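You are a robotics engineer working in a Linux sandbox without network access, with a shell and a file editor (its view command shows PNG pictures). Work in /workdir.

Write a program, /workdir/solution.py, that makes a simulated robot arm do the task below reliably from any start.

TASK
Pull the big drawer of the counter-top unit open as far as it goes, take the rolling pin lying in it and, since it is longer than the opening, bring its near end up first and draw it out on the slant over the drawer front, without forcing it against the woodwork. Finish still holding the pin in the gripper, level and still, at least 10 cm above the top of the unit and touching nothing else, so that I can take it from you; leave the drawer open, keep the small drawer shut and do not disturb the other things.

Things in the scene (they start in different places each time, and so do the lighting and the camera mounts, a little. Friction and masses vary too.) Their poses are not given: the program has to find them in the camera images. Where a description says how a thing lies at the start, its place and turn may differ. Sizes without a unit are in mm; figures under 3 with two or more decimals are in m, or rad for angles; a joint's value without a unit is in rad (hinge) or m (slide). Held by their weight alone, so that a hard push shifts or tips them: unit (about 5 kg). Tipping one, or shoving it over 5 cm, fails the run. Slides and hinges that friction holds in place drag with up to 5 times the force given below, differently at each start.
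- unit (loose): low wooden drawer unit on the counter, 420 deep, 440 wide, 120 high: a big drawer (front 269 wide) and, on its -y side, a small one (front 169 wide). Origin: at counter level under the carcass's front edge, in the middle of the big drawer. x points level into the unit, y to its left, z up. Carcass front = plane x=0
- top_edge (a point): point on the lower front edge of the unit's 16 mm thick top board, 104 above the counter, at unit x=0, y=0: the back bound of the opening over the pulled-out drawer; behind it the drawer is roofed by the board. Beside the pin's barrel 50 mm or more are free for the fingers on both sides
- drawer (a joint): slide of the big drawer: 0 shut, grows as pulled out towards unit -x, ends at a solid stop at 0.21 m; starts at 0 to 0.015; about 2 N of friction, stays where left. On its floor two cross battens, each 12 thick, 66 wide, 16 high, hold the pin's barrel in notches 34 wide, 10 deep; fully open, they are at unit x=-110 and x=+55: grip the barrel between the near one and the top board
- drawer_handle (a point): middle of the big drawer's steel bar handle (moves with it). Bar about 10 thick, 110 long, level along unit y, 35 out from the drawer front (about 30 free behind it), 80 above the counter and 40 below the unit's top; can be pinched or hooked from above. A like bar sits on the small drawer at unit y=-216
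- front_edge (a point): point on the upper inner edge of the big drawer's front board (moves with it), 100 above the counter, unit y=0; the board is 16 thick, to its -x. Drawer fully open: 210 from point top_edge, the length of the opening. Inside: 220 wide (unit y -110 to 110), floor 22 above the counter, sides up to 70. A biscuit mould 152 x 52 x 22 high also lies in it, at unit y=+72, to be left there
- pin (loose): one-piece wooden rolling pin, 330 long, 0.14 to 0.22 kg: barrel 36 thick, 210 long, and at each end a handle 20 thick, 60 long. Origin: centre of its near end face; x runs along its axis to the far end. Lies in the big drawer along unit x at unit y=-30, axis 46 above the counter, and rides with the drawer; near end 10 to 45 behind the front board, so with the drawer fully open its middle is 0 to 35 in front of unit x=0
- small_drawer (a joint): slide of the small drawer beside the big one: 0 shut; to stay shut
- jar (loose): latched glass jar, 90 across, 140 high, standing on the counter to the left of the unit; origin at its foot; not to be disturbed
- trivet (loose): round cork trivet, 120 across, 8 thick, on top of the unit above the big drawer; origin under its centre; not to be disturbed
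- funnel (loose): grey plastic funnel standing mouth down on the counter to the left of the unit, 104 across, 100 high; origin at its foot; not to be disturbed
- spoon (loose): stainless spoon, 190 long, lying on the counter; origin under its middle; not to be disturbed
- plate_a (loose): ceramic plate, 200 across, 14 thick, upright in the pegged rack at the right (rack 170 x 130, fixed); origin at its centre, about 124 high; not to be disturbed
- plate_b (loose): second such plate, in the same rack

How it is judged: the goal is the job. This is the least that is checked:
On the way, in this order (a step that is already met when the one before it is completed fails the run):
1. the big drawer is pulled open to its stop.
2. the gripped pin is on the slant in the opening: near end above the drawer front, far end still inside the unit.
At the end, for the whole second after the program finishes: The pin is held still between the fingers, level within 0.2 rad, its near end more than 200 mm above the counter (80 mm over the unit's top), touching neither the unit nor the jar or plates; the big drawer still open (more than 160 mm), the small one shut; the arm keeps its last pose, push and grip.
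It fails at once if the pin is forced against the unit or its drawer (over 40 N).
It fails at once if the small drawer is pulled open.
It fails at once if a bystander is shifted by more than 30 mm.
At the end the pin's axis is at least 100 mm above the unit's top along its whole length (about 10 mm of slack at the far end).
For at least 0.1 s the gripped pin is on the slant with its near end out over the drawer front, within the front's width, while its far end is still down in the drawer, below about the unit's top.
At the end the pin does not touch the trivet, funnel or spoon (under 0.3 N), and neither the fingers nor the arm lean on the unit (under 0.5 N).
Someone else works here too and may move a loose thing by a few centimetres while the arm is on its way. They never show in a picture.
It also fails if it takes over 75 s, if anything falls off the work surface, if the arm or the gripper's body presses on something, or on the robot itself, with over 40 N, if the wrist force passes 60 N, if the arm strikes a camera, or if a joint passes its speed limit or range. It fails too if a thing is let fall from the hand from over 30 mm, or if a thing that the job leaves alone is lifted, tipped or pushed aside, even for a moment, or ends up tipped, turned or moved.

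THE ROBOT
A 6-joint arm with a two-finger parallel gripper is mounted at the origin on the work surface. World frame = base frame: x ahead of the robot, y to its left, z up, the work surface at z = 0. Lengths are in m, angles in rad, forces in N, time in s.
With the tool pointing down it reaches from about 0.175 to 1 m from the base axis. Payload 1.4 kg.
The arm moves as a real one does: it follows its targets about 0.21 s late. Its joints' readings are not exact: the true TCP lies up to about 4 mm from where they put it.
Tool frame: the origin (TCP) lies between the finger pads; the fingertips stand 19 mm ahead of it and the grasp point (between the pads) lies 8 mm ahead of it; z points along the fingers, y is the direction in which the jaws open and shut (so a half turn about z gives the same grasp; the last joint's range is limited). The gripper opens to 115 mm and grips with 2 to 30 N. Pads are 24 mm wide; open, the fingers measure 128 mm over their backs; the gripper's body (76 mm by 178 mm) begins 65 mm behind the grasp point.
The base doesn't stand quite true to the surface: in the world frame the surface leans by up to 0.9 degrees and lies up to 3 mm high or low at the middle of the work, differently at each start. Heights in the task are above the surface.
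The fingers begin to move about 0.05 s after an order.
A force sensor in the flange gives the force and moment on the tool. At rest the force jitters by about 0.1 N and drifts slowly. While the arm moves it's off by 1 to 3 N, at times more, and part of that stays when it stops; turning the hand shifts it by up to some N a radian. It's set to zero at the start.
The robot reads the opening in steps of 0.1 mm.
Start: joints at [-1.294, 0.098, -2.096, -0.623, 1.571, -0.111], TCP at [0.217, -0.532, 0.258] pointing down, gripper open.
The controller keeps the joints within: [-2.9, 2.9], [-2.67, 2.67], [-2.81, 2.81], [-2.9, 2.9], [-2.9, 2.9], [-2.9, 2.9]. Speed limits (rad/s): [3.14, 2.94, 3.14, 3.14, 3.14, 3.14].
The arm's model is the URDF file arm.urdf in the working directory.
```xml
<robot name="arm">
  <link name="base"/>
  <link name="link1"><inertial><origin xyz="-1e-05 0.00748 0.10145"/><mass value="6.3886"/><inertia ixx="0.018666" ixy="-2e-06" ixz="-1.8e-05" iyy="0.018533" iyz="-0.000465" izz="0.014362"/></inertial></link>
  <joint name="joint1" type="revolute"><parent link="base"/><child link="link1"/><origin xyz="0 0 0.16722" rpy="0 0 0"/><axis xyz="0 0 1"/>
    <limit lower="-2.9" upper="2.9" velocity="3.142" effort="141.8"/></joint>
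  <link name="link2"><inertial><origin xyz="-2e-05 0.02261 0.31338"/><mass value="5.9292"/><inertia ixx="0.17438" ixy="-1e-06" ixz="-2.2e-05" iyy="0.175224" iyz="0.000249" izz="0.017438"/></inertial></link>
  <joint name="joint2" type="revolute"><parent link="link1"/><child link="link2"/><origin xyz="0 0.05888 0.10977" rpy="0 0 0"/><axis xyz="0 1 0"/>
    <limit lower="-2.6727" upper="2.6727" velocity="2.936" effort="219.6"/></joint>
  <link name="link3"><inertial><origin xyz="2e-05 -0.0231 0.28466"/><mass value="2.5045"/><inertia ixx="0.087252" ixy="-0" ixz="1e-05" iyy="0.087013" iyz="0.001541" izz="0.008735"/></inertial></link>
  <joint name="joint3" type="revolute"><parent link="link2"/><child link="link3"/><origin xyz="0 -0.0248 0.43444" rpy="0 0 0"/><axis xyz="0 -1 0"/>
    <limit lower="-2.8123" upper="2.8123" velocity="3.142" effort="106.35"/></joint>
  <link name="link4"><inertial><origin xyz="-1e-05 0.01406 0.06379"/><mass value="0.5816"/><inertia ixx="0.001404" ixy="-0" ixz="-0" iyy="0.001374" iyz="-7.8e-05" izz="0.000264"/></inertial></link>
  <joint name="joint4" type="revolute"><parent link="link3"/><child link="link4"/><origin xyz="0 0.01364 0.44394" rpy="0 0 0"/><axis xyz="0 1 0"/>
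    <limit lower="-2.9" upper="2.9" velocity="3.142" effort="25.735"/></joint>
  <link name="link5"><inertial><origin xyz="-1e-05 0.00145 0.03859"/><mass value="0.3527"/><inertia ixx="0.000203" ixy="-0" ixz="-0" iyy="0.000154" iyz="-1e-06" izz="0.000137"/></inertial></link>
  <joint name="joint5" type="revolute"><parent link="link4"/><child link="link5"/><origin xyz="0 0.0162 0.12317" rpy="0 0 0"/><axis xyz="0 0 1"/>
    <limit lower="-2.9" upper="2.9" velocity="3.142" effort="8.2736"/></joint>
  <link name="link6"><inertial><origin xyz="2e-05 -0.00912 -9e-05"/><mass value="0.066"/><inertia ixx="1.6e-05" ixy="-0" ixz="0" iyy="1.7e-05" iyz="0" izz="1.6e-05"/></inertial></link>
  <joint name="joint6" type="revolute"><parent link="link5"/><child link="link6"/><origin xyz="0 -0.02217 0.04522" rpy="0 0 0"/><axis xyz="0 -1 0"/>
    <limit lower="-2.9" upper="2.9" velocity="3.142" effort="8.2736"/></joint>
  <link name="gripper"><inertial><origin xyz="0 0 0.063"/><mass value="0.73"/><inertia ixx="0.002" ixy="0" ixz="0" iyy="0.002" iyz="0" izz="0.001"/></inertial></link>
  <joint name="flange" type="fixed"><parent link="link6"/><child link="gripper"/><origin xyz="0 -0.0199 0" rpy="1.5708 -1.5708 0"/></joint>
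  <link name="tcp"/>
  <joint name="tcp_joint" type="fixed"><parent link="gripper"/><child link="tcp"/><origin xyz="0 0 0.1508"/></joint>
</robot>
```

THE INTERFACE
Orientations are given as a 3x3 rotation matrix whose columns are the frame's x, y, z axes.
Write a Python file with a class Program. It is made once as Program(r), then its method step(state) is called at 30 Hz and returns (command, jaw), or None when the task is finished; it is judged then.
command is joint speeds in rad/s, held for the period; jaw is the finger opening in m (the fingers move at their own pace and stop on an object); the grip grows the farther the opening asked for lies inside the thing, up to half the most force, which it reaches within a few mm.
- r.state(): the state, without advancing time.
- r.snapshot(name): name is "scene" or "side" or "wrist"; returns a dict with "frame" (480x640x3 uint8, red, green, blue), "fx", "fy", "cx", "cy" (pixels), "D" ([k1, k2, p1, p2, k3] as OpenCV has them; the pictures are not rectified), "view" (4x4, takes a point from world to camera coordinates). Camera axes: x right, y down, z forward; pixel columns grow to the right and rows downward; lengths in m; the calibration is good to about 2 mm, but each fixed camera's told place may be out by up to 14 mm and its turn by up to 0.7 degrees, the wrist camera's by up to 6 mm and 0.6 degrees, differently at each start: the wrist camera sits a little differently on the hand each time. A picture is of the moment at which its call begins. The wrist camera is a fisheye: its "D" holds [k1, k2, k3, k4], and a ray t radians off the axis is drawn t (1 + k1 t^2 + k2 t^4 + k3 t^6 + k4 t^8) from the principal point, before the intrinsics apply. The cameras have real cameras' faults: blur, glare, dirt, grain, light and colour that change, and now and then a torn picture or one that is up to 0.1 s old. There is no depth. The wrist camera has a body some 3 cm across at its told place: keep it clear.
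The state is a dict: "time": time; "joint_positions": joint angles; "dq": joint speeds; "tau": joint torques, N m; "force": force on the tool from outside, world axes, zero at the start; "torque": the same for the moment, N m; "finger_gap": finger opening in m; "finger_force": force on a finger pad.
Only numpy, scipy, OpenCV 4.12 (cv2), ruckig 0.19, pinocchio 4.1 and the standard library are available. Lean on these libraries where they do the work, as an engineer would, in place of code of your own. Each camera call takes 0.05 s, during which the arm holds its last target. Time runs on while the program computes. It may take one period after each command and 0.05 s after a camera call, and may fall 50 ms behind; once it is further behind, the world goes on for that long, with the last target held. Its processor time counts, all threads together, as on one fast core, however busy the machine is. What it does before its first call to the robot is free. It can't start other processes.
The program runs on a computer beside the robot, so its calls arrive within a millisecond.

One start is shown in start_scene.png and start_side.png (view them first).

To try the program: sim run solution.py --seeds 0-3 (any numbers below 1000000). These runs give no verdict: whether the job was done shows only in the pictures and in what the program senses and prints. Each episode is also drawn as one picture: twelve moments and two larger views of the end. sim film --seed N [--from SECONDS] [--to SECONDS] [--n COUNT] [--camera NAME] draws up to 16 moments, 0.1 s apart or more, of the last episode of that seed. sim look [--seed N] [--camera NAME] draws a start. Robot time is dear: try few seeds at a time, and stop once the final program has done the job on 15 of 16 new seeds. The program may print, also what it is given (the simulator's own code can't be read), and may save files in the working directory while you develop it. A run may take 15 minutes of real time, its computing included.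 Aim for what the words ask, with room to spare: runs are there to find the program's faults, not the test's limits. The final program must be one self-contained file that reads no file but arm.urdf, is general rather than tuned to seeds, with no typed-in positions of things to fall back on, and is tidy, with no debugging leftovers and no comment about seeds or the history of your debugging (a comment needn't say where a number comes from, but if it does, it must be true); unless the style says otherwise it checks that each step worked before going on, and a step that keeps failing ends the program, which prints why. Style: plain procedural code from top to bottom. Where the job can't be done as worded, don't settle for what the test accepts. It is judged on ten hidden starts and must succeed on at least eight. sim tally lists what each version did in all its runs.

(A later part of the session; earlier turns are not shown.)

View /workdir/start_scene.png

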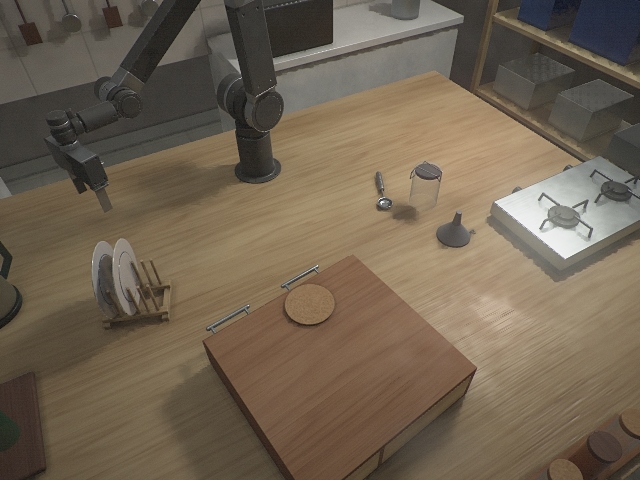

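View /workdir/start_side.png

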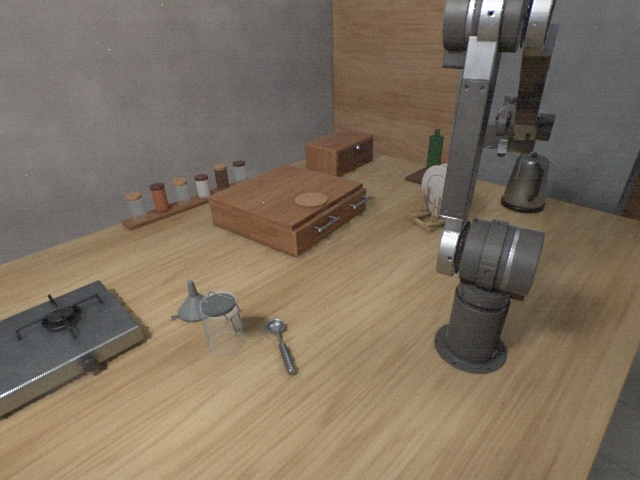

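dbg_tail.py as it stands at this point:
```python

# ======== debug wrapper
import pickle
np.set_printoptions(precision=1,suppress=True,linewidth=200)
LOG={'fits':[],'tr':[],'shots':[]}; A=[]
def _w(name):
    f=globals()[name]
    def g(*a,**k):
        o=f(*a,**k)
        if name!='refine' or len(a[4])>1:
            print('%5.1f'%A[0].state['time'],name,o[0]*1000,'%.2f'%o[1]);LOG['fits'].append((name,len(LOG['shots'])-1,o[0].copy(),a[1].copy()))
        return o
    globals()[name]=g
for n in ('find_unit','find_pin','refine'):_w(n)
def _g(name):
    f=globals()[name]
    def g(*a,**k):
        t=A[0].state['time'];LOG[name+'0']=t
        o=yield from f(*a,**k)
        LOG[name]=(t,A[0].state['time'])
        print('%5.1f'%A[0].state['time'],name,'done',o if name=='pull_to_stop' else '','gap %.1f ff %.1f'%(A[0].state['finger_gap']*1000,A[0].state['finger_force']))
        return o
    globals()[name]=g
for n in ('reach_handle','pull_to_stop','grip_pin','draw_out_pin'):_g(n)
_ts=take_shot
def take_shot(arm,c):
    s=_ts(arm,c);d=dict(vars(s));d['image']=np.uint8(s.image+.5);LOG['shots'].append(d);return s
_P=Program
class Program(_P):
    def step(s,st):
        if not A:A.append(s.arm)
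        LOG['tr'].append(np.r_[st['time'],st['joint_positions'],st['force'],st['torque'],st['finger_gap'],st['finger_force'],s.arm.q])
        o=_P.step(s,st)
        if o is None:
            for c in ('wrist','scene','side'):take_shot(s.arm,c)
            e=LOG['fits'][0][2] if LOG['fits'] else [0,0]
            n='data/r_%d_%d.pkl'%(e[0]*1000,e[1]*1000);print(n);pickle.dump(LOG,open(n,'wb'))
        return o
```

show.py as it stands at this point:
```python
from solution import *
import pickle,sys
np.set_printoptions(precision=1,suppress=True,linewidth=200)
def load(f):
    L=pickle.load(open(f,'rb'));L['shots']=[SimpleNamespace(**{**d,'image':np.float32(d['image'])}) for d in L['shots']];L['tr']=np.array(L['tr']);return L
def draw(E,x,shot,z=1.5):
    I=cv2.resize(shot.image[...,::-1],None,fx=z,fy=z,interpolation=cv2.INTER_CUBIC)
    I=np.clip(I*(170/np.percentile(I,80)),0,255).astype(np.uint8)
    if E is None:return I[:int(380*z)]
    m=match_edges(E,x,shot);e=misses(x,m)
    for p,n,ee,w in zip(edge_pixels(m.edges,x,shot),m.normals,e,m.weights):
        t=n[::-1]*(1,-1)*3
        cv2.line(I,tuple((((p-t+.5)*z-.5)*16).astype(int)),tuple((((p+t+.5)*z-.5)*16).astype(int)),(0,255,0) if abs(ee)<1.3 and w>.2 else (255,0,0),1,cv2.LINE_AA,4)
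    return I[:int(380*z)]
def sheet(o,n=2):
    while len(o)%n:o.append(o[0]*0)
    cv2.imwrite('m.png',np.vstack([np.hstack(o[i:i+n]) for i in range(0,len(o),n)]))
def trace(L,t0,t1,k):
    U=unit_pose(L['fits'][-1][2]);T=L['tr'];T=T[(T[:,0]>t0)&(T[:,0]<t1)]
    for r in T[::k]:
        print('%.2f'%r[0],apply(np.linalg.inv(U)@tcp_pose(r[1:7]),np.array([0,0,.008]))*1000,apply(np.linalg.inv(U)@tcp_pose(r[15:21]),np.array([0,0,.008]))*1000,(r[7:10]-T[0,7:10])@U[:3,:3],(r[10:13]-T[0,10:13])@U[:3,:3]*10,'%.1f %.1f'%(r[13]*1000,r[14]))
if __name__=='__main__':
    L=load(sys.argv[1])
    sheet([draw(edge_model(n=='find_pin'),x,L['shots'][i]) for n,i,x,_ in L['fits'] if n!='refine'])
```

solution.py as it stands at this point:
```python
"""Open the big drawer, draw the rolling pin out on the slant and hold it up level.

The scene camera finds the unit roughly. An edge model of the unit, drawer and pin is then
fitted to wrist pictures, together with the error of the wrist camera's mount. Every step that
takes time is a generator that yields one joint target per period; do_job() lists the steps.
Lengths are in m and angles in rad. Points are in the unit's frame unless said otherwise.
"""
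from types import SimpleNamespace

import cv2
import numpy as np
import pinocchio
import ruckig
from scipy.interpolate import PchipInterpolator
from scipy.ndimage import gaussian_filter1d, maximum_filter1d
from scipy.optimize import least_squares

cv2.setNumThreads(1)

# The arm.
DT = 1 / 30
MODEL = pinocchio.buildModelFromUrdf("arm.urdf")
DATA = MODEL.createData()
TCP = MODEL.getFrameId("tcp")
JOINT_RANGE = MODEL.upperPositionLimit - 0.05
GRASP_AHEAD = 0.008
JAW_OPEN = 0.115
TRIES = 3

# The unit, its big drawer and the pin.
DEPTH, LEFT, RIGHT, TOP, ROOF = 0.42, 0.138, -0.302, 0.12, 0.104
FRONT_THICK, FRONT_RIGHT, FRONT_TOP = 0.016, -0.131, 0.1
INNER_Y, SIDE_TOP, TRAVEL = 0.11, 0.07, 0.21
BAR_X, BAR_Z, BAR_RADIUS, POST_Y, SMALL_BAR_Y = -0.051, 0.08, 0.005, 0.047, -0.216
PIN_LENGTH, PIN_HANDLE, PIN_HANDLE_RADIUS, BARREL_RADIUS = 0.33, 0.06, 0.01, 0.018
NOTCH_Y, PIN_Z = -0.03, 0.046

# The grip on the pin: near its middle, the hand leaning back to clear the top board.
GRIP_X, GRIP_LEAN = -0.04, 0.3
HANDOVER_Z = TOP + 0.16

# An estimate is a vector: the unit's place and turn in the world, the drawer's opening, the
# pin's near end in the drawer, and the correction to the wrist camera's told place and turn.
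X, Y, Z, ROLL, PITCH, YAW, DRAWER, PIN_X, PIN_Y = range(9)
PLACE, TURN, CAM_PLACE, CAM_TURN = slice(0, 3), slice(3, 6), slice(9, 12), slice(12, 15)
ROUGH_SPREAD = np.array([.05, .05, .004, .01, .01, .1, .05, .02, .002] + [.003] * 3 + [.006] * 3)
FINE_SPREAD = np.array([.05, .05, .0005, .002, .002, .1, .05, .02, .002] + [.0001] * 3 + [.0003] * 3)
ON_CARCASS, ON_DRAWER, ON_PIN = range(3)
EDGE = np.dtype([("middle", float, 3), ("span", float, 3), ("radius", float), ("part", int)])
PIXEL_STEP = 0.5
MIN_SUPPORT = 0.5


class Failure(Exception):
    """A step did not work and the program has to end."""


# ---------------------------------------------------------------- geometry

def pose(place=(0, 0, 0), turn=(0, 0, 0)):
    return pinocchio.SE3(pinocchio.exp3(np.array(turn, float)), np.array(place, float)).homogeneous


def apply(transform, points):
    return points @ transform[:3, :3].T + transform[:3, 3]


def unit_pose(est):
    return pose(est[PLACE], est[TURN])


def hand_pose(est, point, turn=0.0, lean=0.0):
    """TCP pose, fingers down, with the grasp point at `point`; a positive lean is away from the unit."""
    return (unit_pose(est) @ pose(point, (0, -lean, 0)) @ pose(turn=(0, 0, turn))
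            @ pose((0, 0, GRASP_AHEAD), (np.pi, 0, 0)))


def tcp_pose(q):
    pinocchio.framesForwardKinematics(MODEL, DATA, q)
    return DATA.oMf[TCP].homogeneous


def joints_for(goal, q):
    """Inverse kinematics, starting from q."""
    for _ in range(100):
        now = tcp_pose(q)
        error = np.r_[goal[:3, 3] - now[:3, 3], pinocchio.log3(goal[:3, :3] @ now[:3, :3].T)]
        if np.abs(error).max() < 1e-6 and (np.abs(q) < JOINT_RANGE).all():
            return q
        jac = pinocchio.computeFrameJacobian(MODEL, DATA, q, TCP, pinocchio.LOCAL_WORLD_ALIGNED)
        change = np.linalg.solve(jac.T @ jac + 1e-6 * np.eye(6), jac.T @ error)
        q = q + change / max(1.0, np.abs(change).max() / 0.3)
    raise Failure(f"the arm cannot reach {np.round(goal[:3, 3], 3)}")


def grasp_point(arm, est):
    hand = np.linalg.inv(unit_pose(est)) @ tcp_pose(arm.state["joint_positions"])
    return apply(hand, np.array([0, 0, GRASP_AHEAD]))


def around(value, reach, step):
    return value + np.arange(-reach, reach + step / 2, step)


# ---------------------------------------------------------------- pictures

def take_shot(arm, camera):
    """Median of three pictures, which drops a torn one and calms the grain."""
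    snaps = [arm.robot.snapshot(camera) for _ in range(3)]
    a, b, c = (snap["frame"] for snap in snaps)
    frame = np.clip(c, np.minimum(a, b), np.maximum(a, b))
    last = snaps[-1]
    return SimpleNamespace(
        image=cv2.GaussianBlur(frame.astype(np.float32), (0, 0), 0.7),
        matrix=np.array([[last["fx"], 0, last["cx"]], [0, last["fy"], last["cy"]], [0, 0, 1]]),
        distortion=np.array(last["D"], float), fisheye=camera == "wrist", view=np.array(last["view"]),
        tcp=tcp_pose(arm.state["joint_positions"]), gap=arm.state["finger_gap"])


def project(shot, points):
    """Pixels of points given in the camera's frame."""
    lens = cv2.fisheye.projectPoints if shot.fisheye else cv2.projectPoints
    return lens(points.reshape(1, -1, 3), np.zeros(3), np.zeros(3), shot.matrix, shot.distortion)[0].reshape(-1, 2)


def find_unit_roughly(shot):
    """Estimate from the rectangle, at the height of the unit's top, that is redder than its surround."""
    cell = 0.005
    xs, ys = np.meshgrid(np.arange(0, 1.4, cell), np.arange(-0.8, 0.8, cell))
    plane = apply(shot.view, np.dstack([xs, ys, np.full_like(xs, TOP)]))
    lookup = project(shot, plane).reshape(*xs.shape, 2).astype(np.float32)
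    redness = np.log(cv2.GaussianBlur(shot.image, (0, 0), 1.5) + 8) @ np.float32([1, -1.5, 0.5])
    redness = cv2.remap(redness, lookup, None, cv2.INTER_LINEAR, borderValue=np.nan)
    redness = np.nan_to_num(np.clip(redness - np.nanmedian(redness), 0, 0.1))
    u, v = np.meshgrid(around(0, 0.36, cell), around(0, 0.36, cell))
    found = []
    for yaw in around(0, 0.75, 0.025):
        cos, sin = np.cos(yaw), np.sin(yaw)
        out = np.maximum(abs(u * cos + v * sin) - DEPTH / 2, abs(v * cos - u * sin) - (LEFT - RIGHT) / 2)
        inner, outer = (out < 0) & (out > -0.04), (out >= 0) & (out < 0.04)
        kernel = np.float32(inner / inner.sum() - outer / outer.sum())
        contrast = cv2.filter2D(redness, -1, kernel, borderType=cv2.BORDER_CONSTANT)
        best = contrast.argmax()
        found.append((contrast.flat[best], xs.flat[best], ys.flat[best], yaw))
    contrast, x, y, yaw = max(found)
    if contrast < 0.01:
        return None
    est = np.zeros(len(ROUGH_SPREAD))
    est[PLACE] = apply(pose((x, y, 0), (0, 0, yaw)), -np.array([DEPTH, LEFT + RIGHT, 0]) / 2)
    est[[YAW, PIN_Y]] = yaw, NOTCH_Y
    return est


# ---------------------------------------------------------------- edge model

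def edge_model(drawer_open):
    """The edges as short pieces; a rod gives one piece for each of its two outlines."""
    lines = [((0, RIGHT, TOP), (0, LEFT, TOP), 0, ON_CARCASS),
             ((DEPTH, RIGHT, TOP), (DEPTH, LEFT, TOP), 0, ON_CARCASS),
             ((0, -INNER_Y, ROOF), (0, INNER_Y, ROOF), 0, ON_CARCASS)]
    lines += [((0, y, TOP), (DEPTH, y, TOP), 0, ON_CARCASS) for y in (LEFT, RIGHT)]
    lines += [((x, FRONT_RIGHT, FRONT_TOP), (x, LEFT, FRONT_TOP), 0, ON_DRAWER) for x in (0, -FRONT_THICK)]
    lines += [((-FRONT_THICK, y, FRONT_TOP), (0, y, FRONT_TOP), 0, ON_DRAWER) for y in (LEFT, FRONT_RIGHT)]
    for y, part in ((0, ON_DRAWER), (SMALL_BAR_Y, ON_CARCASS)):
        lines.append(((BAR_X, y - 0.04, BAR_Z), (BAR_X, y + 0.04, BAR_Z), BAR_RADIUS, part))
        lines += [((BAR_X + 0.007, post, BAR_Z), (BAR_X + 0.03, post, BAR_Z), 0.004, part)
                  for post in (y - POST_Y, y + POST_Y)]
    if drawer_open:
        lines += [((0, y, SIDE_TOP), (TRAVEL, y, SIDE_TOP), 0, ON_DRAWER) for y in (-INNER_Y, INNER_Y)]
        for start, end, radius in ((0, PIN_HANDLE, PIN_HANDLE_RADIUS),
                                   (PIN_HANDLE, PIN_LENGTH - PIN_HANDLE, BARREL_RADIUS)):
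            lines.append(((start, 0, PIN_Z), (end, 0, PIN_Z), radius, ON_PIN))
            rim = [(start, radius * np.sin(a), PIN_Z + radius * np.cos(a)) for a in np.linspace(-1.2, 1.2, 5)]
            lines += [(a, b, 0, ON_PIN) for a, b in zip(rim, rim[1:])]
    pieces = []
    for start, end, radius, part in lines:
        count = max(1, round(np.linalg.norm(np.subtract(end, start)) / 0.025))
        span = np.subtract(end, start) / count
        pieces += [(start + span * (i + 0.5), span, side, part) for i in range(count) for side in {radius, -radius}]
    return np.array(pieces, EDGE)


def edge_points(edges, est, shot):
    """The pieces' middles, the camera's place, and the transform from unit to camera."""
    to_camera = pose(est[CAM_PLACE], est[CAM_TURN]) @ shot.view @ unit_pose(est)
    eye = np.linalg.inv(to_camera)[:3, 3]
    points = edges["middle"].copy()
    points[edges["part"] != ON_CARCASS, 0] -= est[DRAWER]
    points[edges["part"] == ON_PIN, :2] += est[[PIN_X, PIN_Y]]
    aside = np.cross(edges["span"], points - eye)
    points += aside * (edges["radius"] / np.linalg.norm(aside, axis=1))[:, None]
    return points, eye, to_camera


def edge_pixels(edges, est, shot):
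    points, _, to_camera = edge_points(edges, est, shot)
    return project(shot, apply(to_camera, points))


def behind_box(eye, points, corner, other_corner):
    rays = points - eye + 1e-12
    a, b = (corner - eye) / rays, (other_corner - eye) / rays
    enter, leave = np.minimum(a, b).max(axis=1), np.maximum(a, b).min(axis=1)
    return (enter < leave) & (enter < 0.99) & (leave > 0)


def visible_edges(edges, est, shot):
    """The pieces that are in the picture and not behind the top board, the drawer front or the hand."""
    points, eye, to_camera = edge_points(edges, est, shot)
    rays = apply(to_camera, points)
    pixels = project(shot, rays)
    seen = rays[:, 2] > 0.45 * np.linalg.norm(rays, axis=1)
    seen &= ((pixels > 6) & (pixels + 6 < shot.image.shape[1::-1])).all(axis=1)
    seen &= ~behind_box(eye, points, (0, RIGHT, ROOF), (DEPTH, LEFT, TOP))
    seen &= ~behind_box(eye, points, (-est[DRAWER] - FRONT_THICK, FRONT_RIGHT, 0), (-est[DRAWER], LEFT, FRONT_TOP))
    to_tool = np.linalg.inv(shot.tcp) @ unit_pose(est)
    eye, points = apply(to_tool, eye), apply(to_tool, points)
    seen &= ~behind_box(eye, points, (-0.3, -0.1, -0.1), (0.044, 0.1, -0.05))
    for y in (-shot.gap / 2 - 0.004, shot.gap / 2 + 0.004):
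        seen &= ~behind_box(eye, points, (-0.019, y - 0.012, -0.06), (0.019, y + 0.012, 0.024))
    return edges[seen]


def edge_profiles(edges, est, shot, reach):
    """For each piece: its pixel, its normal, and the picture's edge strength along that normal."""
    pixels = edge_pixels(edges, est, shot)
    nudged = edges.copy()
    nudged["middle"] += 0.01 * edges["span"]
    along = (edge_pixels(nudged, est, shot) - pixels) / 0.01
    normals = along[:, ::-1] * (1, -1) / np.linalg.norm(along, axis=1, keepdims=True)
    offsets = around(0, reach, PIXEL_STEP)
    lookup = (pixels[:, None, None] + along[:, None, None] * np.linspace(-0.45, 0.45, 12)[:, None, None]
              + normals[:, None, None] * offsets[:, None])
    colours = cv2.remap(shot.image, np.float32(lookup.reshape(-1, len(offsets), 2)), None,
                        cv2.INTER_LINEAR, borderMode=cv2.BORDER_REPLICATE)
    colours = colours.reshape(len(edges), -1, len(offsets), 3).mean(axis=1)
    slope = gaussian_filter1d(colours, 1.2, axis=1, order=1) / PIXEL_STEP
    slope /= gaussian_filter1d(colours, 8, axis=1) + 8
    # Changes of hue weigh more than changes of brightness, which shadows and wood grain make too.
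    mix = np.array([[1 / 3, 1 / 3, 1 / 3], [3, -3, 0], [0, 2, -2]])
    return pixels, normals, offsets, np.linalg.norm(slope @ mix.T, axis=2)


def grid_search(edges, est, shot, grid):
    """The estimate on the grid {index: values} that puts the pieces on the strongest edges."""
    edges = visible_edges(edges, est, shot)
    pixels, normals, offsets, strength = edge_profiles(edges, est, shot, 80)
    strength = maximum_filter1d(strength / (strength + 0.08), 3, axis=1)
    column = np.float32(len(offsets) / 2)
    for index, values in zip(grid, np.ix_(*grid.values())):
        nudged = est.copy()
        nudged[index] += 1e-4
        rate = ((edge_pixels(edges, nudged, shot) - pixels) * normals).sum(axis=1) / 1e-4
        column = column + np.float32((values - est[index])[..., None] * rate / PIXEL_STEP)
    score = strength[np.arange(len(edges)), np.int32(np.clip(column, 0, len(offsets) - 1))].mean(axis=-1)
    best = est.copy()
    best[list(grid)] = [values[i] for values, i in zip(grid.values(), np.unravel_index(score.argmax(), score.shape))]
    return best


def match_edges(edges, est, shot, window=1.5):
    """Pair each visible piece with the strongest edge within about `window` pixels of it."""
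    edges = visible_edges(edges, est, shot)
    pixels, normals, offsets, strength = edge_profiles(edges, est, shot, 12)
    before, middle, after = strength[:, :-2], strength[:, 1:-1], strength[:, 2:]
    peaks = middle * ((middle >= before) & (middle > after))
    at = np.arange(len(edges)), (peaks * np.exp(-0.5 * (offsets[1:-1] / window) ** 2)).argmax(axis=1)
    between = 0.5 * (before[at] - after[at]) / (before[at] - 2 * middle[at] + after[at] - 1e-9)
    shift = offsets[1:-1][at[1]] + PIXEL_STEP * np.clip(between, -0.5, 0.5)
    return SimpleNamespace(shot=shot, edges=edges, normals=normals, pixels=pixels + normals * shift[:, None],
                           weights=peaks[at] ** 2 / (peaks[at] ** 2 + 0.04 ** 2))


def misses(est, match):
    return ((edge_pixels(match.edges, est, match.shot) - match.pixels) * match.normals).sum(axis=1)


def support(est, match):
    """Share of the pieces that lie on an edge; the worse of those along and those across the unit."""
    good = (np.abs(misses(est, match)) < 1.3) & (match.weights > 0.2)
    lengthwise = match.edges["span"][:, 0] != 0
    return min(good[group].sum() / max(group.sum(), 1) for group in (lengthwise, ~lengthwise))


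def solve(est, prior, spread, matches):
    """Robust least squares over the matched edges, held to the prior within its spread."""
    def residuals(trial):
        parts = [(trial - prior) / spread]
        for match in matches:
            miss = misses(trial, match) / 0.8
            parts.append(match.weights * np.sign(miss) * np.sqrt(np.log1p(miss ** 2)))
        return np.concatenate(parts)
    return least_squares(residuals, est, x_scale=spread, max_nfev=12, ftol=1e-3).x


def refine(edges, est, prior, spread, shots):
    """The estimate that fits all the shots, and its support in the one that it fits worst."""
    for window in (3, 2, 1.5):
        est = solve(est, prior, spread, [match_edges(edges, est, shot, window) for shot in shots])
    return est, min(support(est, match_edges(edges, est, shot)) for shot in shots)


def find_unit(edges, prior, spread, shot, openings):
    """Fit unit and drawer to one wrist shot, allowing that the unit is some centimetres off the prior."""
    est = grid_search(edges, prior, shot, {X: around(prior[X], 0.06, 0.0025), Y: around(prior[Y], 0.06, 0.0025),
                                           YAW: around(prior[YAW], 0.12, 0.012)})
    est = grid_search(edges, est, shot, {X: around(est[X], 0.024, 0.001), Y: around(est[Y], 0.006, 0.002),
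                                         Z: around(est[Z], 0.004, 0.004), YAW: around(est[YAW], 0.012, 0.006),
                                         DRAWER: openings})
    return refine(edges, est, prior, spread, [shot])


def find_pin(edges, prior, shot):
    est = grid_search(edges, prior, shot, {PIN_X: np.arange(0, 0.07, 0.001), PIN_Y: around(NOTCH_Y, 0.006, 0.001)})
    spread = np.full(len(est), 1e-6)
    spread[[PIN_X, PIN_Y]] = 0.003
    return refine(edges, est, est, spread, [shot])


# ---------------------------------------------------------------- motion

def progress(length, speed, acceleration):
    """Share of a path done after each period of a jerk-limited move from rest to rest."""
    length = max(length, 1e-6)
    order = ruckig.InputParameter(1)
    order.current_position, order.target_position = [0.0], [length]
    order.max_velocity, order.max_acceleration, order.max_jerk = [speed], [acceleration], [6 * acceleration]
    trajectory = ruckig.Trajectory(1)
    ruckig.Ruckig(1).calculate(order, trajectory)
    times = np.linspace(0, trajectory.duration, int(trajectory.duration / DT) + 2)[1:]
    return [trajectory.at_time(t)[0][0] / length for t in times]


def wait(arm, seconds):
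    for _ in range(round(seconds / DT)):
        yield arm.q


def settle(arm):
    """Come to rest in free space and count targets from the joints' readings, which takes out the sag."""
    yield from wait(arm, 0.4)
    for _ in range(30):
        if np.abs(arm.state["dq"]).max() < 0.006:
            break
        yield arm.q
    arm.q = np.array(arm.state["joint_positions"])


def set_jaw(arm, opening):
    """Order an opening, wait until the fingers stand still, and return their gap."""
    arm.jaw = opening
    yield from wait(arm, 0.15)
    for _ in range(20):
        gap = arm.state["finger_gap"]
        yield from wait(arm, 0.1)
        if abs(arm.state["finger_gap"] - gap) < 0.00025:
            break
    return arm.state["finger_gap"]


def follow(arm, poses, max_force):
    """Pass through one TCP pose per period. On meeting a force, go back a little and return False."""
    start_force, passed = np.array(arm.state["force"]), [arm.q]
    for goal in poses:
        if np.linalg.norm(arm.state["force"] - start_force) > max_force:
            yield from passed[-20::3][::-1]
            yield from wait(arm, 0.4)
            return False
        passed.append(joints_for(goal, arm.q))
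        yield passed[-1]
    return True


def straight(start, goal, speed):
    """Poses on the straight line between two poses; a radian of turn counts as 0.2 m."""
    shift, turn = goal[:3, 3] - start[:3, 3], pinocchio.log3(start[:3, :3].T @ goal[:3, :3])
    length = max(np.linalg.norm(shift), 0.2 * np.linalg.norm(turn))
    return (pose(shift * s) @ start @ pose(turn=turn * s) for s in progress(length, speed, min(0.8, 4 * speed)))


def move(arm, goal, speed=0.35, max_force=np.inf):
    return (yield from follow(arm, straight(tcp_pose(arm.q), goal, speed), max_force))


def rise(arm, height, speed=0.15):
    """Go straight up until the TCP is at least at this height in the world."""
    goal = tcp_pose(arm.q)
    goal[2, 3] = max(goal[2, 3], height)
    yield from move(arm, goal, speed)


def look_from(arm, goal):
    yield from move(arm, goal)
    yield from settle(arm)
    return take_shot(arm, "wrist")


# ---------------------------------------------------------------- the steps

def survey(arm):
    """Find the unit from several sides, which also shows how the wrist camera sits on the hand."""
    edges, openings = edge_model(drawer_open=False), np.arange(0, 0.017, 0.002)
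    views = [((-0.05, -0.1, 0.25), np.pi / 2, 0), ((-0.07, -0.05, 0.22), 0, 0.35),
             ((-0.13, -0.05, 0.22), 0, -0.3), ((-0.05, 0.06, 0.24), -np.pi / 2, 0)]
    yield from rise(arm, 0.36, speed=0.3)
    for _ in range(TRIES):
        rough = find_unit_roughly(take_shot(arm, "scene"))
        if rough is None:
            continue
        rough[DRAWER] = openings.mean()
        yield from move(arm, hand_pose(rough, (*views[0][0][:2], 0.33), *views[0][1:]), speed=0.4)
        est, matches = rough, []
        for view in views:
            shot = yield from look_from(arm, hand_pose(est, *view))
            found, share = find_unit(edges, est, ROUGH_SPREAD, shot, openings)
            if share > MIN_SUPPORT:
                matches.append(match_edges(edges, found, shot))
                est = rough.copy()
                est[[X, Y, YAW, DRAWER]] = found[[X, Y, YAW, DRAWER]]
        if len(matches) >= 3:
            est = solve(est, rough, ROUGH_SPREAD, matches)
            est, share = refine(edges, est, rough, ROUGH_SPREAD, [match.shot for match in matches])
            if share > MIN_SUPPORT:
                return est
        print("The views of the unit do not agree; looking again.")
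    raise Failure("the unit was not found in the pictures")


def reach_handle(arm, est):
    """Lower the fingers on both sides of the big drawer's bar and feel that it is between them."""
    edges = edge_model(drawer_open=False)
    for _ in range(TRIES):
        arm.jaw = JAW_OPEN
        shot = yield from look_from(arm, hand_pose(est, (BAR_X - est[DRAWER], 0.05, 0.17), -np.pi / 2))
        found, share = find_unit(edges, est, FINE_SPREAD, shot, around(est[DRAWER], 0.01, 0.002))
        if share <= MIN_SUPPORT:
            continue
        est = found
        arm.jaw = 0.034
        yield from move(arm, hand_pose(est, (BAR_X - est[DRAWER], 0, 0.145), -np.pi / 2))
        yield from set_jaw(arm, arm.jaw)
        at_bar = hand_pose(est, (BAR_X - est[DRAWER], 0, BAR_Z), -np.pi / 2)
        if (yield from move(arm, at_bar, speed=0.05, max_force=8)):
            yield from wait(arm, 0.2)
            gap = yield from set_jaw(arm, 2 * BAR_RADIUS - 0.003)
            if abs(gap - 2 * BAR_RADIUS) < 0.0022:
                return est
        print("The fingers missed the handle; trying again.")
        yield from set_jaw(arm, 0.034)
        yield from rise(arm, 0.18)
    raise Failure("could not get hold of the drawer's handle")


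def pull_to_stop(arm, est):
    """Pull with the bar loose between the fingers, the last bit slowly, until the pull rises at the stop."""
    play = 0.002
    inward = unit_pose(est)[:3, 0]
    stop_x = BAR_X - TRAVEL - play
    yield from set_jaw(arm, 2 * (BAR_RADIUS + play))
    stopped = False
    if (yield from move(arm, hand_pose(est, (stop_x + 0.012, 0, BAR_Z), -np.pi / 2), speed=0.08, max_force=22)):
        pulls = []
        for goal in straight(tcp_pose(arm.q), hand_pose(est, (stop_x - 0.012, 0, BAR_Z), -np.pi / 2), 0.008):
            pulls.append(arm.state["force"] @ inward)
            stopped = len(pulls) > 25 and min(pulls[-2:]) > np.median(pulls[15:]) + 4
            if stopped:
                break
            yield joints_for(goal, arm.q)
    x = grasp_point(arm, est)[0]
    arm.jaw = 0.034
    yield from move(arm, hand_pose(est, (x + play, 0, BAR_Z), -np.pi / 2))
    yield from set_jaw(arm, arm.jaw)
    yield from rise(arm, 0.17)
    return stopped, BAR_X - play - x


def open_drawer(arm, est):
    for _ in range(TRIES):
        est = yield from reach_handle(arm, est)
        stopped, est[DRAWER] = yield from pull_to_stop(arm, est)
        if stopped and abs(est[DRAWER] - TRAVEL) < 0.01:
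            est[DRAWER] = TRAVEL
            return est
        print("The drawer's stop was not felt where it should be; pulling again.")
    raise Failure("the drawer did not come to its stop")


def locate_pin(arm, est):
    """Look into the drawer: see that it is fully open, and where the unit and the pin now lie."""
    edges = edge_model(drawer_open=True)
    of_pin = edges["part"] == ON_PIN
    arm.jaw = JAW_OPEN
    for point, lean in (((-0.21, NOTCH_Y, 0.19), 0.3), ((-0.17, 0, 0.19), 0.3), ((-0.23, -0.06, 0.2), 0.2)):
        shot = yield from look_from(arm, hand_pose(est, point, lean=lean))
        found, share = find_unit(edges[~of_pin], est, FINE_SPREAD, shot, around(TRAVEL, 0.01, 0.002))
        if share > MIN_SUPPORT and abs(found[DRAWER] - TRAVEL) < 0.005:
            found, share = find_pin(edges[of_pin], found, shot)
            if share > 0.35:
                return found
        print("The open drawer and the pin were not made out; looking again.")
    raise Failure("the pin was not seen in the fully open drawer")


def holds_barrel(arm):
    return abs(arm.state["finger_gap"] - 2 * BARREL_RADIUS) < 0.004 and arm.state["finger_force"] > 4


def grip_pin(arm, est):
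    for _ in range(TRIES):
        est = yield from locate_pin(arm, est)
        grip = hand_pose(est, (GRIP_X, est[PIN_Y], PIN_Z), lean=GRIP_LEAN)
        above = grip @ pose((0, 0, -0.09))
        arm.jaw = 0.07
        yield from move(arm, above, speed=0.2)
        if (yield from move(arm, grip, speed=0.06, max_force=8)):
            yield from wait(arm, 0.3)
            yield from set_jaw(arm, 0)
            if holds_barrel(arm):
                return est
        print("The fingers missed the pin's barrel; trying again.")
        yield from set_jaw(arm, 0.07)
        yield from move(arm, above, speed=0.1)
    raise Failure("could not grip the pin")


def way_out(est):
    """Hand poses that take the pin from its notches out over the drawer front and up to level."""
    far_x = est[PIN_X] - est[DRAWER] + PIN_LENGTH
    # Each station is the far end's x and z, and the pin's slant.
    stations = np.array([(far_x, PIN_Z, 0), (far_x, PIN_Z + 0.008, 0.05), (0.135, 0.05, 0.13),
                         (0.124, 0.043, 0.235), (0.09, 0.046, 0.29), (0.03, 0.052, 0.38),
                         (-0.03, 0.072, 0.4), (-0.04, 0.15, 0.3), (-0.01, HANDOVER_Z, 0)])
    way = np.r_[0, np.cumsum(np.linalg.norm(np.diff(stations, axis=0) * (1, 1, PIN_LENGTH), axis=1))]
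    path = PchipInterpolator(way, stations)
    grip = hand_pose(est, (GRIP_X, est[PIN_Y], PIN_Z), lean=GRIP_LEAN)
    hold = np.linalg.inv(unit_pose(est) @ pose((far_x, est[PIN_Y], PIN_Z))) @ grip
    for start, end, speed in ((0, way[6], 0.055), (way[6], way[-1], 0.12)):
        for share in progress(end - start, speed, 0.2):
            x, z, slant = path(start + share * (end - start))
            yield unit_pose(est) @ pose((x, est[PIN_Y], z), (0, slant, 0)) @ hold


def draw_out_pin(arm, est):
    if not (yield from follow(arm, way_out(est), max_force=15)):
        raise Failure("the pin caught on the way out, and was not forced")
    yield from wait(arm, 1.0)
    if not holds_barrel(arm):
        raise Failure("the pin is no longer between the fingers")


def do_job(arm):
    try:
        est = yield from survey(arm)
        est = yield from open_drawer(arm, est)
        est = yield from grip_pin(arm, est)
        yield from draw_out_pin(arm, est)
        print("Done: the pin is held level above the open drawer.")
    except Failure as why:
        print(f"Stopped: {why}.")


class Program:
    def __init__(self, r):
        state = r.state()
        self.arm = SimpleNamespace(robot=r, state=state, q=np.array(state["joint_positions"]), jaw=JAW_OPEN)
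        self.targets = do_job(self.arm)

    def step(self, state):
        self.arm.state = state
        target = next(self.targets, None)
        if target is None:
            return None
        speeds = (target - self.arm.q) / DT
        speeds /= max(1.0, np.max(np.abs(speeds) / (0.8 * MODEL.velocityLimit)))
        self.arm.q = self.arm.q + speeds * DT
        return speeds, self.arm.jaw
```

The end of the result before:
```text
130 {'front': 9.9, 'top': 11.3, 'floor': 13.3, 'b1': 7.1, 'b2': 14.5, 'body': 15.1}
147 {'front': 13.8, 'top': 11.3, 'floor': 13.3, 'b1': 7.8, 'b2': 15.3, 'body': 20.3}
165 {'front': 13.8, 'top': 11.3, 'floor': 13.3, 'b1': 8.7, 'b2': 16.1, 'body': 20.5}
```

```bash
cd /workdir; cat > ed.py <<'E'
s=open('solution.py').read()
def rep(a,b):
    global s
    assert s.count(a)==1,a
    s=s.replace(a,b)
rep("NOTCH_Y, PIN_Z = -0.03, 0.046","REST_Y, REST_Z = -0.03, 0.046")
s=s.replace("NOTCH_Y","REST_Y")
a=s.index("# An estimate is a vector");b=s.index("ON_CARCASS, ON_DRAWER, ON_PIN =")
s=s[:a]+'''# An estimate is a vector: the unit's place and turn in the world, the drawer's opening, the
# pin's middle and slant (near end up), and the correction to the wrist camera's place and turn.
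X, Y, Z, ROLL, PITCH, YAW, DRAWER, PIN_X, PIN_Y, PIN_Z, SLANT = range(11)
PLACE, TURN, PIN, CAM_PLACE, CAM_TURN = slice(0, 3), slice(3, 6), slice(7, 10), slice(11, 14), slice(14, 17)
# How far each entry may stray in a fit: before the survey, after it, and for the pin alone.
ROUGH_SPREAD = np.array([.05, .05, .004, .01, .01, .1, .05] + [1e-6] * 4 + [.003] * 3 + [.005] * 3)
FINE_SPREAD = np.array([.05, .05, .0005, .002, .002, .1, .05] + [1e-6] * 10)
PIN_SPREAD = np.array([1e-6] * 7 + [.003, .003, 1e-6, .003] + [1e-6] * 6)

'''+s[b:]
rep('''def hand_pose(''','''def pin_pose(est):
    """The pin in the unit's frame."""
    return pose(est[PIN], (0, est[SLANT], 0))


def hand_pose(''')
rep("    est[[YAW, PIN_Y]] = yaw, REST_Y\n","    est[YAW] = yaw\n")
a=s.index("def edge_model");b=s.index("def edge_points")
s=s[:a]+'''def cut_into_pieces(lines):
    """Short pieces of lines (start, end, radius, part); a rod gives one for each of its two outlines."""
    pieces = []
    for start, end, radius, part in lines:
        count = max(1, round(np.linalg.norm(np.subtract(end, start)) / 0.025))
        span = np.subtract(end, start) / count
        pieces += [(start + span * (i + 0.5), span, side, part) for i in range(count) for side in {radius, -radius}]
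    return np.array(pieces, EDGE)


def unit_edges():
    lines = [((x, RIGHT, TOP), (x, LEFT, TOP), 0, ON_CARCASS) for x in (0, DEPTH)]
    lines += [((0, y, TOP), (DEPTH, y, TOP), 0, ON_CARCASS) for y in (LEFT, RIGHT)]
    lines += [((0, -INNER_Y, ROOF), (0, INNER_Y, ROOF), 0, ON_CARCASS)]
    lines += [((x, FRONT_RIGHT, FRONT_TOP), (x, LEFT, FRONT_TOP), 0, ON_DRAWER) for x in (0, -FRONT_THICK)]
    lines += [((-FRONT_THICK, y, FRONT_TOP), (0, y, FRONT_TOP), 0, ON_DRAWER) for y in (LEFT, FRONT_RIGHT)]
    lines += [((0.03, y, SIDE_TOP), (TRAVEL, y, SIDE_TOP), 0, ON_DRAWER) for y in (-INNER_Y, INNER_Y)]
    for y, part in ((0, ON_DRAWER), (SMALL_BAR_Y, ON_CARCASS)):
        lines += [((BAR_X, y - 0.04, BAR_Z), (BAR_X, y + 0.04, BAR_Z), BAR_RADIUS, part)]
        lines += [((BAR_X + 0.007, post, BAR_Z), (BAR_X + 0.03, post, BAR_Z), 0.004, part)
                  for post in (y - POST_Y, y + POST_Y)]
    return cut_into_pieces(lines)


def pin_edges():
    """The outlines of barrel and handles, and the upper part of the rim at each of their ends."""
    end, shoulder = PIN_LENGTH / 2, PIN_LENGTH / 2 - PIN_HANDLE
    lines = [((-shoulder, 0, 0), (shoulder, 0, 0), BARREL_RADIUS, ON_PIN)]
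    for side in (-1, 1):
        lines += [((side * shoulder, 0, 0), (side * end, 0, 0), PIN_HANDLE_RADIUS, ON_PIN)]
        for x, radius in ((side * shoulder, BARREL_RADIUS), (side * end, PIN_HANDLE_RADIUS)):
            rim = [(x, radius * np.sin(a), radius * np.cos(a)) for a in np.linspace(-1.2, 1.2, 5)]
            lines += [(a, b, 0, ON_PIN) for a, b in zip(rim, rim[1:])]
    return cut_into_pieces(lines)


UNIT_EDGES, PIN_EDGES = unit_edges(), pin_edges()


'''+s[b:]
rep('''    points[edges["part"] != ON_CARCASS, 0] -= est[DRAWER]
    points[edges["part"] == ON_PIN, :2] += est[[PIN_X, PIN_Y]]
''','''    points[edges["part"] == ON_DRAWER, 0] -= est[DRAWER]
    on_pin = edges["part"] == ON_PIN
    points[on_pin] = apply(pin_pose(est), points[on_pin])
''')
rep("(-0.3, -0.1, -0.1), (0.044, 0.1, -0.05))","(-0.3, -0.1, -0.07), (0.022, 0.1, -0.06))")
rep("(-0.019, y - 0.012, -0.06), (0.019, y + 0.012, 0.024))","(-0.017, y - 0.009, -0.06), (0.017, y + 0.009, 0.023))")
a=s.index("def find_unit(");b=s.index("# ---------------------------------------------------------------- motion")
s=s[:a]+'''def find_unit(prior, spread, shot, openings):
    """Fit unit and drawer to one wrist shot, allowing that the unit is some centimetres off the prior."""
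    wide = {X: around(prior[X], 0.06, 0.0025), Y: around(prior[Y], 0.06, 0.0025), YAW: around(prior[YAW], 0.12, 0.012)}
    est = grid_search(UNIT_EDGES, prior, shot, wide)
    narrow = {X: around(est[X], 0.024, 0.001), Y: around(est[Y], 0.006, 0.002), Z: around(est[Z], 0.004, 0.004),
              YAW: around(est[YAW], 0.012, 0.006), DRAWER: openings}
    return refine(UNIT_EDGES, grid_search(UNIT_EDGES, est, shot, narrow), prior, spread, [shot])


def find_pin(prior, shot, grid):
    """Fit the pin to one wrist shot, searching the grid first."""
    est = grid_search(PIN_EDGES, prior, shot, grid)
    est = grid_search(PIN_EDGES, est, shot, grid)  # Again, as the search is linear about its start.
    return refine(PIN_EDGES, est, est, PIN_SPREAD, [shot])


'''+s[b:]
a=s.index("def follow(");b=s.index("def straight(")
s=s[:a]+'''def follow(arm, poses, max_force):
    """Pass through one TCP pose per period. On meeting a force, go back the same way and return False."""
    start_force, passed = np.array(arm.state["force"]), [arm.q] * LAG_PERIODS
    for goal in poses:
        if np.linalg.norm(arm.state["force"] - start_force) > max_force:
            yield from passed[-LAG_PERIODS::-1]
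            yield from wait(arm, 0.4)
            return False
        passed.append(joints_for(goal, arm.q))
        yield passed[-1]
    return True


'''+s[b:]
rep("DT = 1 / 30\n","DT = 1 / 30\nLAG_PERIODS = 10  # A little more than the arm trails its target.\n")
rep("    for goal in poses:\n        if np","    for goal in poses:\n        if np")
rep("edges, openings = edge_model(drawer_open=False), np.arange(0, 0.017, 0.002)","openings = np.arange(0, 0.017, 0.002)")
rep("    edges = edge_model(drawer_open=False)\n","")
s=s.replace("find_unit(edges, est,","find_unit(est,")
a=s.index("def pull_to_stop(");b=s.index("class Program")
s=s[:a]+'''def pull_to_stop(arm, est):
    """Pull with the bar loose between the fingers, the last bit slowly, until the pull rises at the stop.

    The hand gives way to sideways and upward forces. Returns the opening that its travel amounts to.
    """
    play = 0.002
    yield from set_jaw(arm, 2 * (BAR_RADIUS + play))
    start_force = np.array(arm.state["force"])
    start_x, stop_x = BAR_X - est[DRAWER], BAR_X - TRAVEL - play
    slow_x = min(start_x, stop_x + 0.012)
    brisk = start_x + (slow_x - start_x) * progress(start_x - slow_x, 0.08, 0.25)
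    slow = np.arange(slow_x, stop_x - 0.009, -0.008 * DT)
    across, drags = np.array([0, BAR_Z]), []
    for x in np.r_[brisk, slow]:
        if x < slow_x:
            drags.append(arm.state["finger_force"])
        if len(drags) > 20 and min(drags[-2:]) > np.median(drags) + 1.2:
            break
        force = (arm.state["force"] - start_force) @ unit_pose(est)[:3, 1:3]
        across += 0.0003 * DT * (force - np.clip(force, -1.5, 1.5))
        yield joints_for(hand_pose(est, (x, *across), -np.pi / 2), arm.q)
    x = grasp_point(arm, est)[0] + play
    arm.jaw = JAW_FOR_BAR
    yield from move(arm, hand_pose(est, (x, *across), -np.pi / 2))
    yield from set_jaw(arm, JAW_FOR_BAR)
    yield from rise(arm, 0.17)
    return BAR_X - x


def look_into_drawer(arm, est):
    """Find the unit and the drawer's opening anew; returns the estimate and the shot."""
    arm.jaw = JAW_OPEN
    for point in ((-0.19, REST_Y, 0.19), (-0.17, 0, 0.19), (-0.22, -0.06, 0.21)):
        shot = yield from look_from(arm, hand_pose(est, point, lean=GRIP_LEAN))
        found, share = find_unit(est, FINE_SPREAD, shot, around(est[DRAWER], 0.016, 0.002))
        if share > MIN_SUPPORT:
            return found, shot
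    raise Failure("the open drawer was not found in the pictures")


def open_drawer(arm, est):
    for _ in range(TRIES):
        est = yield from reach_handle(arm, est)
        est[DRAWER] = yield from pull_to_stop(arm, est)
        est, _ = yield from look_into_drawer(arm, est)
        if est[DRAWER] > TRAVEL - 0.004:
            return est
        print("The drawer is not at its stop; pulling again.")
    raise Failure("the drawer did not come to its stop")


def holds_barrel(arm):
    return abs(arm.state["finger_gap"] - 2 * BARREL_RADIUS) < 0.004 and arm.state["finger_force"] > 4


def way_out(est, hold):
    """Hand poses that lift the pin's near end, draw it out over the drawer front and raise it to level."""
    far_x = est[PIN_X] + PIN_LENGTH / 2
    # Each station is the far end's x and z, and the pin's slant.
    stations = np.array([(far_x, REST_Z, 0), (far_x, 0.053, 0.045), (0.138, 0.052, 0.12), (0.13, 0.046, 0.205),
                         (0.115, 0.045, 0.245), (0.088, 0.047, 0.28), (0.055, 0.053, 0.32), (0.015, 0.055, 0.38),
                         (-0.03, 0.07, 0.42), (-0.045, 0.15, 0.3), (-0.01, HANDOVER_Z, 0)])
    way = np.r_[0, np.cumsum(np.linalg.norm(np.diff(stations, axis=0) * (1, 1, PIN_LENGTH), axis=1))]
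    path = PchipInterpolator(way, stations)
    for start, end, speed in ((0, way[-3], 0.055), (way[-3], way[-1], 0.12)):
        for x, z, slant in path(start + (end - start) * progress(end - start, speed, 0.2)):
            yield unit_pose(est) @ pose((x, est[PIN_Y], z), (0, slant, 0)) @ pose((-PIN_LENGTH / 2, 0, 0)) @ hold


def take_out_pin(arm, est):
    """Find the pin, grip its barrel and draw it out. Returns the estimate and the hand's pose on the pin."""
    for _ in range(TRIES):
        est, shot = yield from look_into_drawer(arm, est)
        middles = PIN_LENGTH / 2 - est[DRAWER] + np.arange(0.004, 0.053, 0.001)
        est[PIN], est[SLANT] = (middles.mean(), REST_Y, REST_Z), 0
        est, share = find_pin(est, shot, {PIN_X: middles, PIN_Y: around(REST_Y, 0.004, 0.001)})
        if share < MIN_PIN_SUPPORT:
            print("The pin was not made out; looking again.")
            continue
        grip = hand_pose(est, (GRIP_X, est[PIN_Y], REST_Z), lean=GRIP_LEAN)
        above = grip @ pose((0, 0, -0.09))
        hold = np.linalg.inv(unit_pose(est) @ pose(est[PIN])) @ grip
        arm.jaw = JAW_FOR_PIN
        yield from move(arm, above, speed=0.2)
        if (yield from move(arm, grip, speed=0.05, max_force=8)):
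            yield from wait(arm, 0.3)
            yield from set_jaw(arm, 0)
            if holds_barrel(arm) and (yield from follow(arm, way_out(est, hold), max_force=12)):
                return est, hold
        print("The pin was missed, or caught on something; letting go and trying again.")
        yield from set_jaw(arm, JAW_FOR_PIN)
        yield from move(arm, above, speed=0.1)
    raise Failure("could not take the pin out of the drawer")


def level_pin(arm, est, hold):
    """See that the pin is still held and level; if it has tipped between the pads, turn the hand to suit."""
    for _ in range(TRIES):
        yield from settle(arm)
        if not holds_barrel(arm):
            raise Failure("the pin is no longer between the fingers")
        shot = take_shot(arm, "wrist")
        est[PIN], est[SLANT] = (np.linalg.inv(unit_pose(est)) @ shot.tcp @ np.linalg.inv(hold))[:3, 3], 0
        found, share = find_pin(est, shot, {SLANT: around(0, 0.3, 0.005), PIN_X: around(est[PIN_X], 0.006, 0.001),
                                            PIN_Y: around(est[PIN_Y], 0.005, 0.001)})
        if share >= MIN_PIN_SUPPORT:
            if abs(found[SLANT]) < 0.06:
                return
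            hold = np.linalg.inv(unit_pose(est) @ pin_pose(found)) @ shot.tcp
            yield from move(arm, unit_pose(est) @ pin_pose(est) @ hold, speed=0.06)
    raise Failure("the pin is held up, but was not seen to be level")


def do_job(arm):
    try:
        est = yield from survey(arm)
        est = yield from open_drawer(arm, est)
        est, hold = yield from take_out_pin(arm, est)
        yield from level_pin(arm, est, hold)
        print("Done: the pin is held level above the open drawer.")
    except Failure as why:
        print(f"Stopped: {why}.")
    yield from wait(arm, 0.5)


'''+s[b:]
rep("    return [trajectory.at_time(t)[0][0] / length for t in times]","    return np.array([trajectory.at_time(t)[0][0] for t in times]) / length")
s=s.replace("0.034","JAW_FOR_BAR").replace("set_jaw(arm, arm.jaw)","set_jaw(arm, JAW_FOR_BAR)")
rep("JAW_OPEN = 0.115","JAW_OPEN, JAW_FOR_BAR, JAW_FOR_PIN = 0.115, 0.034, 0.07")
open('solution.py','w').write(s)
E
python3 ed.py; sed -i "s/'grip_pin','draw_out_pin'/'take_out_pin','level_pin'/; s/o\[0\].copy(),a\[1\].copy()/o[0].copy(),a[1 if name=='refine' else 0].copy()/" dbg_tail.py
sed -i "s/name,o\[0\]\*1000,/name,o[0][{'find_unit':np.r_[:7],'find_pin':np.r_[7:11],'refine':np.r_[:7,11:17]}[name]]*1000,/" dbg_tail.py
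sed -i "s/edge_model(n=='find_pin')/PIN_EDGES if n=='find_pin' else UNIT_EDGES/" show.py; mkdir -p old; mv data/r_* old
cat solution.py dbg_tail.py > dbg.py; sim run dbg.py --seeds 5-8
```

```text
seed 5: stopped at 5.37 s: the program stopped with an error, or used up its computing time (5.37 s, 0.33 s of it while the program computed)
  peaks (forces smoothed over 0.04 s; joint_speed as a share of its limit): {'wrist_N': 0.64, 'joint_speed': 0.26}
  printed:
    Traceback (most recent call last):
      File "/workdir/dbg.py", line 646, in step
        o=_P.step(s,st)
      File "/workdir/dbg.py", line 607, in step
        target = next(self.targets, None)
      File "/workdir/dbg.py", line 589, in do_job
        est = yield from survey(arm)
              ^^^^^^^^^^^^^^^^^^^^^^
      File "/workdir/dbg.py", line 438, in survey
        matches.append(match_edges(edges, found, shot))
                                   ^^^^^
    NameError: name 'edges' is not defined
      5.2 find_unit [682.2 173.   -0.3   2.4  -0.3 -94.1  -0.8] 0.81
seed 6: stopped at 5.10 s: the program stopped with an error, or used up its computing time (5.1 s, 0.3 s of it while the program computed)
  peaks (forces smoothed over 0.04 s; joint_speed as a share of its limit): {'wrist_N': 0.63, 'joint_speed': 0.34}
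  printed:
    Traceback (most recent call last):
      File "/workdir/dbg.py", line 646, in step
        o=_P.step(s,st)
      File "/workdir/dbg.py", line 607, in step
        target = next(self.targets, None)
      File "/workdir/dbg.py", line 589, in do_job
        est = yield from survey(arm)
              ^^^^^^^^^^^^^^^^^^^^^^
      File "/workdir/dbg.py", line 438, in survey
        matches.append(match_edges(edges, found, shot))
                                   ^^^^^
    NameError: name 'edges' is not defined
      5.0 find_unit [637.1  32.4   3.6  -4.   -7.3 -56.   13.7] 0.77
seed 7: stopped at 5.12 s: the program stopped with an error, or used up its computing time (5.12 s, 0.25 s of it while the program computed)
  peaks (forces smoothed over 0.04 s; joint_speed as a share of its limit): {'wrist_N': 0.63, 'joint_speed': 0.31}
  printed:
    Traceback (most recent call last):
      File "/workdir/dbg.py", line 646, in step
        o=_P.step(s,st)
      File "/workdir/dbg.py", line 607, in step
        target = next(self.targets, None)
      File "/workdir/dbg.py", line 589, in do_job
        est = yield from survey(arm)
              ^^^^^^^^^^^^^^^^^^^^^^
      File "/workdir/dbg.py", line 438, in survey
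        matches.append(match_edges(edges, found, shot))
                                   ^^^^^
    NameError: name 'edges' is not defined
      5.0 find_unit [ 601.7   86.5    4.    -1.9  -11.4 -104.9    4.5] 0.90
seed 8: stopped at 5.09 s: the program stopped with an error, or used up its computing time (5.09 s, 0.26 s of it while the program computed)
  peaks (forces smoothed over 0.04 s; joint_speed as a share of its limit): {'wrist_N': 0.65, 'joint_speed': 0.38}
  printed:
    Traceback (most recent call last):
      File "/workdir/dbg.py", line 646, in step
        o=_P.step(s,st)
      File "/workdir/dbg.py", line 607, in step
        target = next(self.targets, None)
      File "/workdir/dbg.py", line 589, in do_job
        est = yield from survey(arm)
              ^^^^^^^^^^^^^^^^^^^^^^
      File "/workdir/dbg.py", line 438, in survey
        matches.append(match_edges(edges, found, shot))
                                   ^^^^^
    NameError: name 'edges' is not defined
      4.9 find_unit [674.3  39.6   1.3  -4.1  -1.9 112.8  10.5] 0.81
seed 5 drawn, picture: /workdir/pics/film_9_5.png
seed 6 drawn, picture: /workdir/pics/film_9_6.png
seed 7 drawn, picture: /workdir/pics/film_9_7.png
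seed 8 drawn, picture: /workdir/pics/film_9_8.png
4 run
```

```bash
cd /workdir; sed -i 's/match_edges(edges, found, shot)/match_edges(UNIT_EDGES, found, shot)/; s/refine(edges, est, rough/refine(UNIT_EDGES, est, rough/; s/^MIN_SUPPORT = 0.5/MIN_SUPPORT, MIN_PIN_SUPPORT = 0.5, 0.35/' solution.py
cat > lint.py <<'E'
import solution,dis,builtins,types,sys
def w(c):
    for i in dis.get_instructions(c):
        if i.opname=='LOAD_GLOBAL' and not hasattr(solution,i.argval) and not hasattr(builtins,i.argval):print('undefined',i.argval,c.co_name);sys.exit(1)
    for k in c.co_consts:
        if isinstance(k,types.CodeType):w(k)
w(compile(open('solution.py').read(),'s','exec'))
E
python3 lint.py && cat solution.py dbg_tail.py > dbg.py && sim run dbg.py --seeds 5-6
```

```text
seed 5: ran (41.41 s, 1.11 s of it while the program computed)
  peaks (forces smoothed over 0.04 s; joint_speed as a share of its limit): {'wrist_N': 11.14, 'joint_speed': 0.6}
  printed:
      5.2 find_unit [682.2 173.   -0.3   2.4  -0.3 -94.1  -0.8] 0.81
      7.6 find_unit [685.2 166.1   0.6   4.1   3.9 -92.4  -0.6] 0.87
      9.4 find_unit [684.1 165.4  -0.9   7.8  -7.1 -92.4  -0.2] 0.71
     11.8 find_unit [677.9 163.2  -0.1   2.6  -2.6 -96.8   2.8] 0.78
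     11.8 refine [680.2 168.4   2.5  12.6  -1.5 -91.9  -0.5   1.8  -5.6   1.1  -1.   -0.    0.9] 0.70
     13.3 find_unit [679.5 165.7   2.7  12.7  -0.6 -89.7   0.7] 0.75
     16.9 reach_handle done  gap 10.6 ff 15.0
     23.4 pull_to_stop done 0.2096932395179953 gap 34.0 ff 0.0
     25.5 find_unit [679.6 167.4   2.4  14.5  -0.4 -87.7 210.2] 0.86
     26.4 find_unit [680.  167.5   2.4  15.7  -0.4 -88.2 210.6] 0.91
     26.4 find_pin [-25.7 -30.7  46.   -0.2] 0.94
     38.6 take_out_pin done  gap 35.6 ff 15.0
     39.0 find_pin [-177.3  -30.2  280.2   -3.7] 0.92
     39.0 level_pin done  gap 35.6 ff 15.0
    Done: the pin is held level above the open drawer.
    data/r_682_172.pkl
seed 6: ran (41.53 s, 1.39 s of it while the program computed)
  peaks (forces smoothed over 0.04 s; joint_speed as a share of its limit): {'wrist_N': 12.68, 'joint_speed': 0.61}
  printed:
      5.0 find_unit [637.1  32.4   3.6  -4.   -7.3 -56.   13.7] 0.77
      7.3 find_unit [632.6  31.1   3.5   4.7   7.  -46.   12.2] 0.80
      9.2 find_unit [638.2  31.6   3.    5.4 -10.3 -50.8  14.4] 0.77
     11.5 find_unit [635.   32.    3.    6.1  -7.2 -49.2  13.9] 0.82
     11.5 refine [636.8  33.    1.1  11.9  -5.6 -52.7  14.1   1.2   0.2  -4.   -2.9   1.1  -2.6] 0.77
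     13.3 find_unit [637.5  32.1   0.9  11.7  -5.2 -52.5  14.8] 0.76
     16.8 reach_handle done  gap 10.6 ff 15.0
     23.2 pull_to_stop done 0.20993092131295077 gap 34.0 ff 0.0
     25.3 find_unit [638.4  33.6   1.3  11.   -3.9 -50.  212.6] 0.79
     26.3 find_unit [637.7  33.4   1.8  10.8  -2.1 -48.6 212. ] 0.86
     26.3 find_pin [-11.3 -30.7  46.   -0.1] 0.88
     38.7 take_out_pin done  gap 35.8 ff 15.0
     39.1 find_pin [-175.3  -31.3  280.    14.9] 0.88
     39.1 level_pin done  gap 35.8 ff 15.0
    Done: the pin is held level above the open drawer.
    data/r_637_32.pkl
seed 5 drawn, picture: /workdir/pics/film_11_5.png
seed 6 drawn, picture: /workdir/pics/film_11_6.png
2 run
```

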